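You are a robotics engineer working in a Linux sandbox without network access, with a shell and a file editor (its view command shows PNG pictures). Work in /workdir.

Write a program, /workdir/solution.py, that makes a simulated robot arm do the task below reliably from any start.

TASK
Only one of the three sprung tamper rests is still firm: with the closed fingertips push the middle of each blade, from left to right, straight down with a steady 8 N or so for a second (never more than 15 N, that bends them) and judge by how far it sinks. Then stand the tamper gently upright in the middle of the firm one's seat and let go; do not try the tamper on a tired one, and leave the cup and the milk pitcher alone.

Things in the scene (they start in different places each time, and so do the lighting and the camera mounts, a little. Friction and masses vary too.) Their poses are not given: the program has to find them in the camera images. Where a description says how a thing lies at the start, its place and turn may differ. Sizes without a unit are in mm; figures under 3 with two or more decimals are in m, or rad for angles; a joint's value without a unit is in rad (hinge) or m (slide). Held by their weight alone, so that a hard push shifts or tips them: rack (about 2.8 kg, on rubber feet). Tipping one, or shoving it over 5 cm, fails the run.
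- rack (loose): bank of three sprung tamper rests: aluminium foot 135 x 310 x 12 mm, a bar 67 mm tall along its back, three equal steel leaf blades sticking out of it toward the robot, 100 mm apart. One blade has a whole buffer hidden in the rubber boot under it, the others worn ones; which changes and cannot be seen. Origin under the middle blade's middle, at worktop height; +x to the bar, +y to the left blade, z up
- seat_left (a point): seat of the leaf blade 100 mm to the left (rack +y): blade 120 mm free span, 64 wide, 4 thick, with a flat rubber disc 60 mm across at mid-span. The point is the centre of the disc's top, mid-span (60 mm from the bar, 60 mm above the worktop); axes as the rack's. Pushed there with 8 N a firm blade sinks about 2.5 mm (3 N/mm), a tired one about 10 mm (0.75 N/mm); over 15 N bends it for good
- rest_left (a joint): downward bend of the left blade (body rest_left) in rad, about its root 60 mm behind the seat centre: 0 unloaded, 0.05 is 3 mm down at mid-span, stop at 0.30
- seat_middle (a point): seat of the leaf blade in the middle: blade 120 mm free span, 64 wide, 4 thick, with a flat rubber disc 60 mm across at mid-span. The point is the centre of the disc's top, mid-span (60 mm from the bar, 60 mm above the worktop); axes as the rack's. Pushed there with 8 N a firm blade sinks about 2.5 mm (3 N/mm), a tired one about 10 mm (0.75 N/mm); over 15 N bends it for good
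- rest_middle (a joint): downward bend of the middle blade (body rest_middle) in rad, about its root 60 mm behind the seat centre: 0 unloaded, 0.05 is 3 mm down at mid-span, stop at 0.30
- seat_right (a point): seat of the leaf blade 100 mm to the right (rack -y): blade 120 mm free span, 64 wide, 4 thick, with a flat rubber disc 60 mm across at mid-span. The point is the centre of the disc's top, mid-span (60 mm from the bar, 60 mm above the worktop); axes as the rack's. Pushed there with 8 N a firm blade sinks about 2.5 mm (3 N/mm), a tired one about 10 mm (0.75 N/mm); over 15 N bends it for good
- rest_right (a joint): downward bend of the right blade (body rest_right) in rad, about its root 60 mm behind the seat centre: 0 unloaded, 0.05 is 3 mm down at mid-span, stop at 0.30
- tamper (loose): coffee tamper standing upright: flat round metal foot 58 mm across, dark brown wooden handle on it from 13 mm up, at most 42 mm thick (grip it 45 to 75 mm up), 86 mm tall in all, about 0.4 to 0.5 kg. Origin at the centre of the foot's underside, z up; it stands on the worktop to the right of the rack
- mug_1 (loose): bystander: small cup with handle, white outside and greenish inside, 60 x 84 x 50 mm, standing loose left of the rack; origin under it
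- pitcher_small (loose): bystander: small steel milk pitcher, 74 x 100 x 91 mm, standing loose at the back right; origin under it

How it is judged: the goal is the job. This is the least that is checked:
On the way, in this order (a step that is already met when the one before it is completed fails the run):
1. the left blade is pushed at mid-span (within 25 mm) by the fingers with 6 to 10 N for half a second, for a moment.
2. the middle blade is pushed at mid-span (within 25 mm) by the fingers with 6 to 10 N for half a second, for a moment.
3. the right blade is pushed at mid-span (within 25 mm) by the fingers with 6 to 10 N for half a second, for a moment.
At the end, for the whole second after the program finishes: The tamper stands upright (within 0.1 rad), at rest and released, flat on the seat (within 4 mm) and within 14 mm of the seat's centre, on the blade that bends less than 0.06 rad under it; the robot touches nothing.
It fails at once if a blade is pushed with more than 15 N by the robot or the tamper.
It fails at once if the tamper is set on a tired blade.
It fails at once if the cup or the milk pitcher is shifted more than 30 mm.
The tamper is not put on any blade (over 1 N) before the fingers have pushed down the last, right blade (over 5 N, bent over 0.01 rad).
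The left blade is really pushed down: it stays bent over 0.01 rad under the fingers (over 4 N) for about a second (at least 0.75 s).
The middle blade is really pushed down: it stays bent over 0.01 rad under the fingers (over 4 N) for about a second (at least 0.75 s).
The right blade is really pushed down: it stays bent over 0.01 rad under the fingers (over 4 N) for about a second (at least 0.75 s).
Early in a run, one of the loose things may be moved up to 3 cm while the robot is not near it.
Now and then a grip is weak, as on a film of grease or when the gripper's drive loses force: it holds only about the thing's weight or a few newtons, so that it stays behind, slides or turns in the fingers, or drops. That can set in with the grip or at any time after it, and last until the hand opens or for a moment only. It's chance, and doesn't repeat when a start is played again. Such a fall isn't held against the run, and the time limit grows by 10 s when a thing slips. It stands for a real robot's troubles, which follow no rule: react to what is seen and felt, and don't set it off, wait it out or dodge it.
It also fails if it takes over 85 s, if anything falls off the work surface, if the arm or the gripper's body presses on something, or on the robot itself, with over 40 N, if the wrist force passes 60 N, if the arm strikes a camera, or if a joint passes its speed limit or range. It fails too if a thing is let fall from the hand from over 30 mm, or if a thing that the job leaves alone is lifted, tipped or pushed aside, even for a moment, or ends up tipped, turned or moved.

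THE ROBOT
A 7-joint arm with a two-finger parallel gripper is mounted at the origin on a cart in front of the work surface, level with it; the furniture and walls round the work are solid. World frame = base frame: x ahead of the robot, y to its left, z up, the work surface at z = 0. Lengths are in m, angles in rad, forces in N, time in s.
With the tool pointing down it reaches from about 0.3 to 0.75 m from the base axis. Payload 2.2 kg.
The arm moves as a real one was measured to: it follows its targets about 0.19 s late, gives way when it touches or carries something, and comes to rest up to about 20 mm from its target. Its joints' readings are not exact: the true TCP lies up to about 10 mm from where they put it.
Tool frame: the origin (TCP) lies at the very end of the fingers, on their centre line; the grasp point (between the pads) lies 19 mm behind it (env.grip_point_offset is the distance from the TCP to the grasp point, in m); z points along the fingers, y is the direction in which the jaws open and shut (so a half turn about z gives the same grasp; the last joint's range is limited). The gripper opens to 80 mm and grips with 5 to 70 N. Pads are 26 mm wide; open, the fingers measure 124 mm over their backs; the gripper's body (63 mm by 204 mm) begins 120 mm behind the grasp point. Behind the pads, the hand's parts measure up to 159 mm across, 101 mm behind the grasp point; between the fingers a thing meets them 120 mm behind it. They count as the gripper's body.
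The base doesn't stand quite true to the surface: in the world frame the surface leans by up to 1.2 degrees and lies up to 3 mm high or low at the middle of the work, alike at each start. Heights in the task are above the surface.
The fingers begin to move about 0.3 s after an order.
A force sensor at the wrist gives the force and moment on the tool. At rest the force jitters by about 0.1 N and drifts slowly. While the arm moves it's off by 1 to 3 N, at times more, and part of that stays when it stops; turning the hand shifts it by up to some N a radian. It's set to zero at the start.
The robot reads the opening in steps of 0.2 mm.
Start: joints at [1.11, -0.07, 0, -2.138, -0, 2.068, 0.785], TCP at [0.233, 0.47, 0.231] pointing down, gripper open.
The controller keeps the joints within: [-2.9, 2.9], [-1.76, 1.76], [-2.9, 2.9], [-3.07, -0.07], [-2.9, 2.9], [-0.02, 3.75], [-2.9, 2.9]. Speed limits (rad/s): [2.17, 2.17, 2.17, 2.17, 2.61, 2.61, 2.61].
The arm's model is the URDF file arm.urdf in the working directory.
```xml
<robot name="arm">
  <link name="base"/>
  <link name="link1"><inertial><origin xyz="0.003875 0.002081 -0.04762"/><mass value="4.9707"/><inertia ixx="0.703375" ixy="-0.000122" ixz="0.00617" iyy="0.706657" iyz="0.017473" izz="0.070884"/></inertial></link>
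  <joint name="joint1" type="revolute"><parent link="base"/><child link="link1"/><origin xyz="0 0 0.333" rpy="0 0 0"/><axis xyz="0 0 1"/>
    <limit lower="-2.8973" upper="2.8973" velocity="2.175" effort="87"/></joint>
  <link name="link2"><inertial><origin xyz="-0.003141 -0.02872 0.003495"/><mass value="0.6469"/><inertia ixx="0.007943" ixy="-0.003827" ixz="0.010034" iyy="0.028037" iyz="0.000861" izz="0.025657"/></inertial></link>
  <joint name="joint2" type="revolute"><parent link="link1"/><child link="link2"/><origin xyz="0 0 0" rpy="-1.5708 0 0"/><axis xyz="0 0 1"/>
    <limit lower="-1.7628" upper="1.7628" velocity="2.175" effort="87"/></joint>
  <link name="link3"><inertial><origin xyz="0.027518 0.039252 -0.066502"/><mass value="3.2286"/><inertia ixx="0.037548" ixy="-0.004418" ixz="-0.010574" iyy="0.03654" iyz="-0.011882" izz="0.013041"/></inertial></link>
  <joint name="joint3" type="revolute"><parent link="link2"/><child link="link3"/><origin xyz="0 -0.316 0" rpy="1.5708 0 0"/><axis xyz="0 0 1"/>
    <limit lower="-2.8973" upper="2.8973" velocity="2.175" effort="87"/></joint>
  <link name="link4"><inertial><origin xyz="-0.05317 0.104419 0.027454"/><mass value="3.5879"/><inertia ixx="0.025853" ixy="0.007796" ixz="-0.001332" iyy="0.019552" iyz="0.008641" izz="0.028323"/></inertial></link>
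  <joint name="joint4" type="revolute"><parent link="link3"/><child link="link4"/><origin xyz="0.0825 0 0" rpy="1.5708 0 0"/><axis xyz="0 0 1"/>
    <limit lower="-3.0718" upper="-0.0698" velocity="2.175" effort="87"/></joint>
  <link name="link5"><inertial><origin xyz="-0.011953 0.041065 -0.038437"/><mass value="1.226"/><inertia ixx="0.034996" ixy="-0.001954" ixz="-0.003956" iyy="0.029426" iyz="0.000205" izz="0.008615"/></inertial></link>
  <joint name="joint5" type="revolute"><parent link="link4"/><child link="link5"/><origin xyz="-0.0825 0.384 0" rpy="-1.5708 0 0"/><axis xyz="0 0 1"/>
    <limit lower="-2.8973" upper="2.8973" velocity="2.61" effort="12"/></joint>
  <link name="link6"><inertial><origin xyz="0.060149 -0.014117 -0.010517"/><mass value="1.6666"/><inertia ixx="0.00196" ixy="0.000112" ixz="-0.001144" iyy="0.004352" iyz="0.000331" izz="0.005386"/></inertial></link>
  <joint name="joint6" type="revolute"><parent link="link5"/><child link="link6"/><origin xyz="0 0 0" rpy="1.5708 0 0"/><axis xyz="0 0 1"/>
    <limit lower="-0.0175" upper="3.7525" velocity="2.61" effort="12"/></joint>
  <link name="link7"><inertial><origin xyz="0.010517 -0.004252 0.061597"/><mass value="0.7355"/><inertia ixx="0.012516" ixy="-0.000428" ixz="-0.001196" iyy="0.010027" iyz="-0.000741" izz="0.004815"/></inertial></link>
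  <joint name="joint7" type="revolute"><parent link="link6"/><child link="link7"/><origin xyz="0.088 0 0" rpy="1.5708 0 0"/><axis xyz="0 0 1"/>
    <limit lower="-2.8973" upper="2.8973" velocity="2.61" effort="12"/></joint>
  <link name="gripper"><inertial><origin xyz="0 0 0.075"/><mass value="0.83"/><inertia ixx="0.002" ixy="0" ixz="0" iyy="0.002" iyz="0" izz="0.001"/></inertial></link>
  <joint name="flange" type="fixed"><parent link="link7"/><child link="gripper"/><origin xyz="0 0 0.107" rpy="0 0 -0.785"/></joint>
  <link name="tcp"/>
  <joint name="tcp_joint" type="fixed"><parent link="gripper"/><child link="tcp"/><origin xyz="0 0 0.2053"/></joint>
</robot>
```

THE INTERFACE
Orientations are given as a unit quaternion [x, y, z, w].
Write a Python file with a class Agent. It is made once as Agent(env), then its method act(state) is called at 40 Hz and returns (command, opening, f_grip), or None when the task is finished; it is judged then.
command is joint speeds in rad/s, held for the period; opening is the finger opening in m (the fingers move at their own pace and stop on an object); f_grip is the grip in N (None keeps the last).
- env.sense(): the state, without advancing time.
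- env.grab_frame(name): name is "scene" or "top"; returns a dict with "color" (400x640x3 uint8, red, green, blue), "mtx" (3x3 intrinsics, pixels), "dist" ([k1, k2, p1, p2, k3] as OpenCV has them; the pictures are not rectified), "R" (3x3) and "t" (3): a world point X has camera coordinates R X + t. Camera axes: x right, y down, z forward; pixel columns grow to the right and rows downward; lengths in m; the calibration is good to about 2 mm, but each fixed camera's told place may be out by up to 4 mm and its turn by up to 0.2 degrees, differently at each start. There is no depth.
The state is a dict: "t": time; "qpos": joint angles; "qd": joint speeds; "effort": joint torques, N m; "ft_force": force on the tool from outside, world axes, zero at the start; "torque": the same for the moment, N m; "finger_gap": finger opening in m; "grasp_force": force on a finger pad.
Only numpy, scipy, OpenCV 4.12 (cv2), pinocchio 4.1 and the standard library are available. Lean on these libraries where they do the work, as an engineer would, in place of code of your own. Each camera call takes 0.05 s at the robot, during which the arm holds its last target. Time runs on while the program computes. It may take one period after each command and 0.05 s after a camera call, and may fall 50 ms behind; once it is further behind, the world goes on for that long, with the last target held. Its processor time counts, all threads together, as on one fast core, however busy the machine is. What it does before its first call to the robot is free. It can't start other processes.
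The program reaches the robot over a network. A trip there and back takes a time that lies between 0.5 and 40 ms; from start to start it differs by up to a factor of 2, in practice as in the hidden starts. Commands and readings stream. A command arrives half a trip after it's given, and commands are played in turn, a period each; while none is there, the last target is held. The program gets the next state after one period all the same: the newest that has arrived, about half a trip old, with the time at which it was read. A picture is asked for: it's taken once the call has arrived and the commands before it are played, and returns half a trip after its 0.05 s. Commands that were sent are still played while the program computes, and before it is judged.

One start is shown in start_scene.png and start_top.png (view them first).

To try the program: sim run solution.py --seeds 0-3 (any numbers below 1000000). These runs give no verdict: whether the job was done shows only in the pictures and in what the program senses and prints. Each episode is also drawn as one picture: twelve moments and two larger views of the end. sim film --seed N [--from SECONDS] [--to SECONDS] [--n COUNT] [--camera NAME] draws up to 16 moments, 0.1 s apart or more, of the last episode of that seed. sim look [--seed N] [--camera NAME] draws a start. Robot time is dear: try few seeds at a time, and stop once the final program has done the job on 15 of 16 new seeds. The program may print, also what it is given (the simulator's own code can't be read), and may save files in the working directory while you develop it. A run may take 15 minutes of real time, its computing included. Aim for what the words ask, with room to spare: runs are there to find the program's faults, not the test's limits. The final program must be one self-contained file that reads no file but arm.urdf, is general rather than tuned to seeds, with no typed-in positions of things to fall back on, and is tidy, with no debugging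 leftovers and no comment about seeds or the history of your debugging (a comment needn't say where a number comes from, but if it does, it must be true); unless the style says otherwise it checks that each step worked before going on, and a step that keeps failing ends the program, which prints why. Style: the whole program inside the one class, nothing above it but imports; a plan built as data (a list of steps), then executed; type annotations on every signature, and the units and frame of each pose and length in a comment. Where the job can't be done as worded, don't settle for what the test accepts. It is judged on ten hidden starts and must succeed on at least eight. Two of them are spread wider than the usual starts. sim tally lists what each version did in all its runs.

View /workdir/start_scene.png

View /workdir/start_top.png

```bash
cd /workdir; ls -la; sim --help; sim run --help; sim look --help; sim film --help; nproc; python3 -V
```

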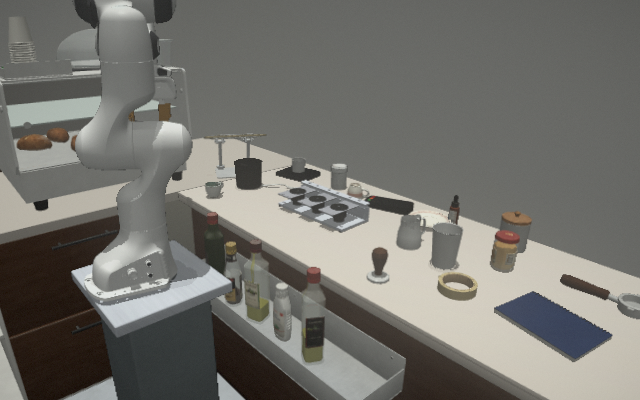

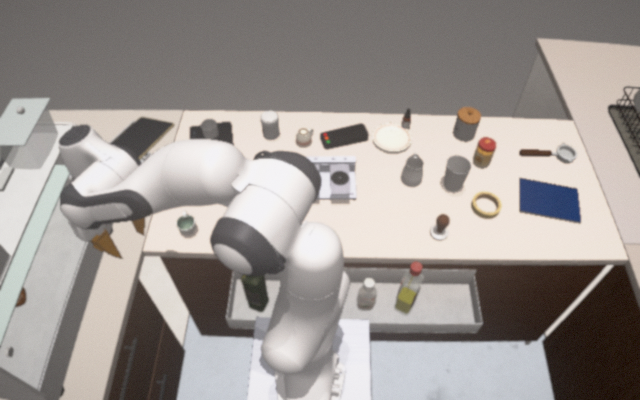

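```text
total 716
drwxr-xr-x  3 agent agent   4096 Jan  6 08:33 .
drwxr-xr-x 23 root  root    4096 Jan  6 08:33 ..
-rw-r--r--  1 agent agent   3568 Jan  1  1970 arm.urdf
drwxr-xr-x  2 agent agent   4096 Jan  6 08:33 pics
-rw-r--r--  1 agent agent 342192 Jan  1  1970 start_scene.png
-rw-r--r--  1 agent agent 371374 Jan  1  1970 start_top.png
usage: sim [-h] {run,look,film,tally} ...

positional arguments:
  {run,look,film,tally}

options:
  -h, --help            show this help message and exit
usage: sim run [-h] [--seeds SEEDS] [--film] program

positional arguments:
  program

options:
  -h, --help     show this help message and exit
  --seeds SEEDS
  --film
usage: sim look [-h] [--seed SEED] [--camera CAMERA]

options:
  -h, --help       show this help message and exit
  --seed SEED
  --camera CAMERA
usage: sim film [-h] [--seed SEED] [--from START] [--to STOP] [--n N]
                [--camera CAMERA]

options:
  -h, --help       show this help message and exit
  --seed SEED
  --from START
  --to STOP
  --n N
  --camera CAMERA
4
Python 3.13.15
```

```bash
cd /workdir; for s in 1 2 3 4; do sim look --seed $s; done; ls -la pics; python3 -c "
import cv2
for n in ['scene','top']:
    im=cv2.imread(f'start_{n}.png');print(im.shape)
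a=cv2.imread('start_scene.png')[150:310,250:490];b=cv2.imread('start_top.png')[110:270,260:500]
import numpy as np
cv2.imwrite('z.png',cv2.resize(np.vstack([a,b]),None,fx=4,fy=4,interpolation=cv2.INTER_CUBIC))"
```

View /workdir/z.png

```text
picture: /workdir/pics/look_1.png
picture: /workdir/pics/look_2.png
picture: /workdir/pics/look_3.png
picture: /workdir/pics/look_4.png
total 1372
drwxr-xr-x 2 agent agent   4096 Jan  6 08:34 .
drwxr-xr-x 3 agent agent   4096 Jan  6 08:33 ..
-rw-r--r-- 1 agent agent 346307 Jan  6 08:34 look_1.png
-rw-r--r-- 1 agent agent 346884 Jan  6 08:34 look_2.png
-rw-r--r-- 1 agent agent 348586 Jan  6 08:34 look_3.png
-rw-r--r-- 1 agent agent 344227 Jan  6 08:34 look_4.png
(400, 640, 3)
(400, 640, 3)
```

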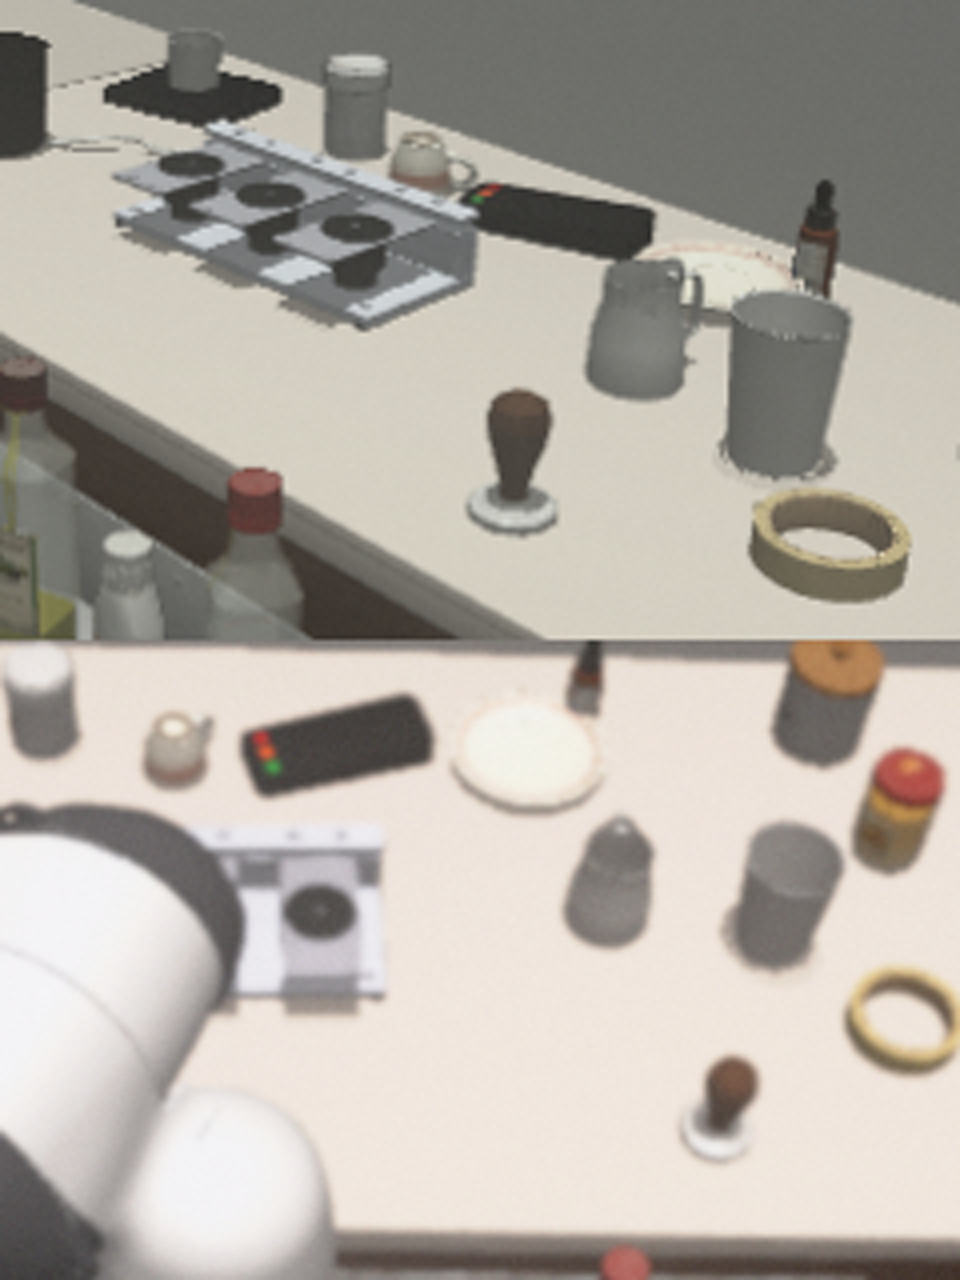

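```bash
cd /workdir; python3 -c "
import cv2,numpy as np
i=[cv2.imread(f'pics/look_{k}.png') for k in (1,2,3,4)]
cv2.imwrite('z.png',np.vstack([np.hstack(i[:2]),np.hstack(i[2:])]))"
for s in 1 2 3 4; do sim look --seed $s --camera top; done; ls pics;  python3 -c "
import cv2,numpy as np,glob
i=[cv2.imread((glob.glob(f'pics/look_{k}*top*.png') or [f'pics/look_{k}.png'])[0]) for k in (1,2,3,4)]
cv2.imwrite('z2.png',np.vstack([np.hstack(i[:2]),np.hstack(i[2:])]))"
```

View /workdir/z.png

View /workdir/z2.png

```text
picture: /workdir/pics/look_5.png
picture: /workdir/pics/look_6.png
picture: /workdir/pics/look_7.png
picture: /workdir/pics/look_8.png
look_1.png
look_2.png
look_3.png
look_4.png
look_5.png
look_6.png
look_7.png
look_8.png
```

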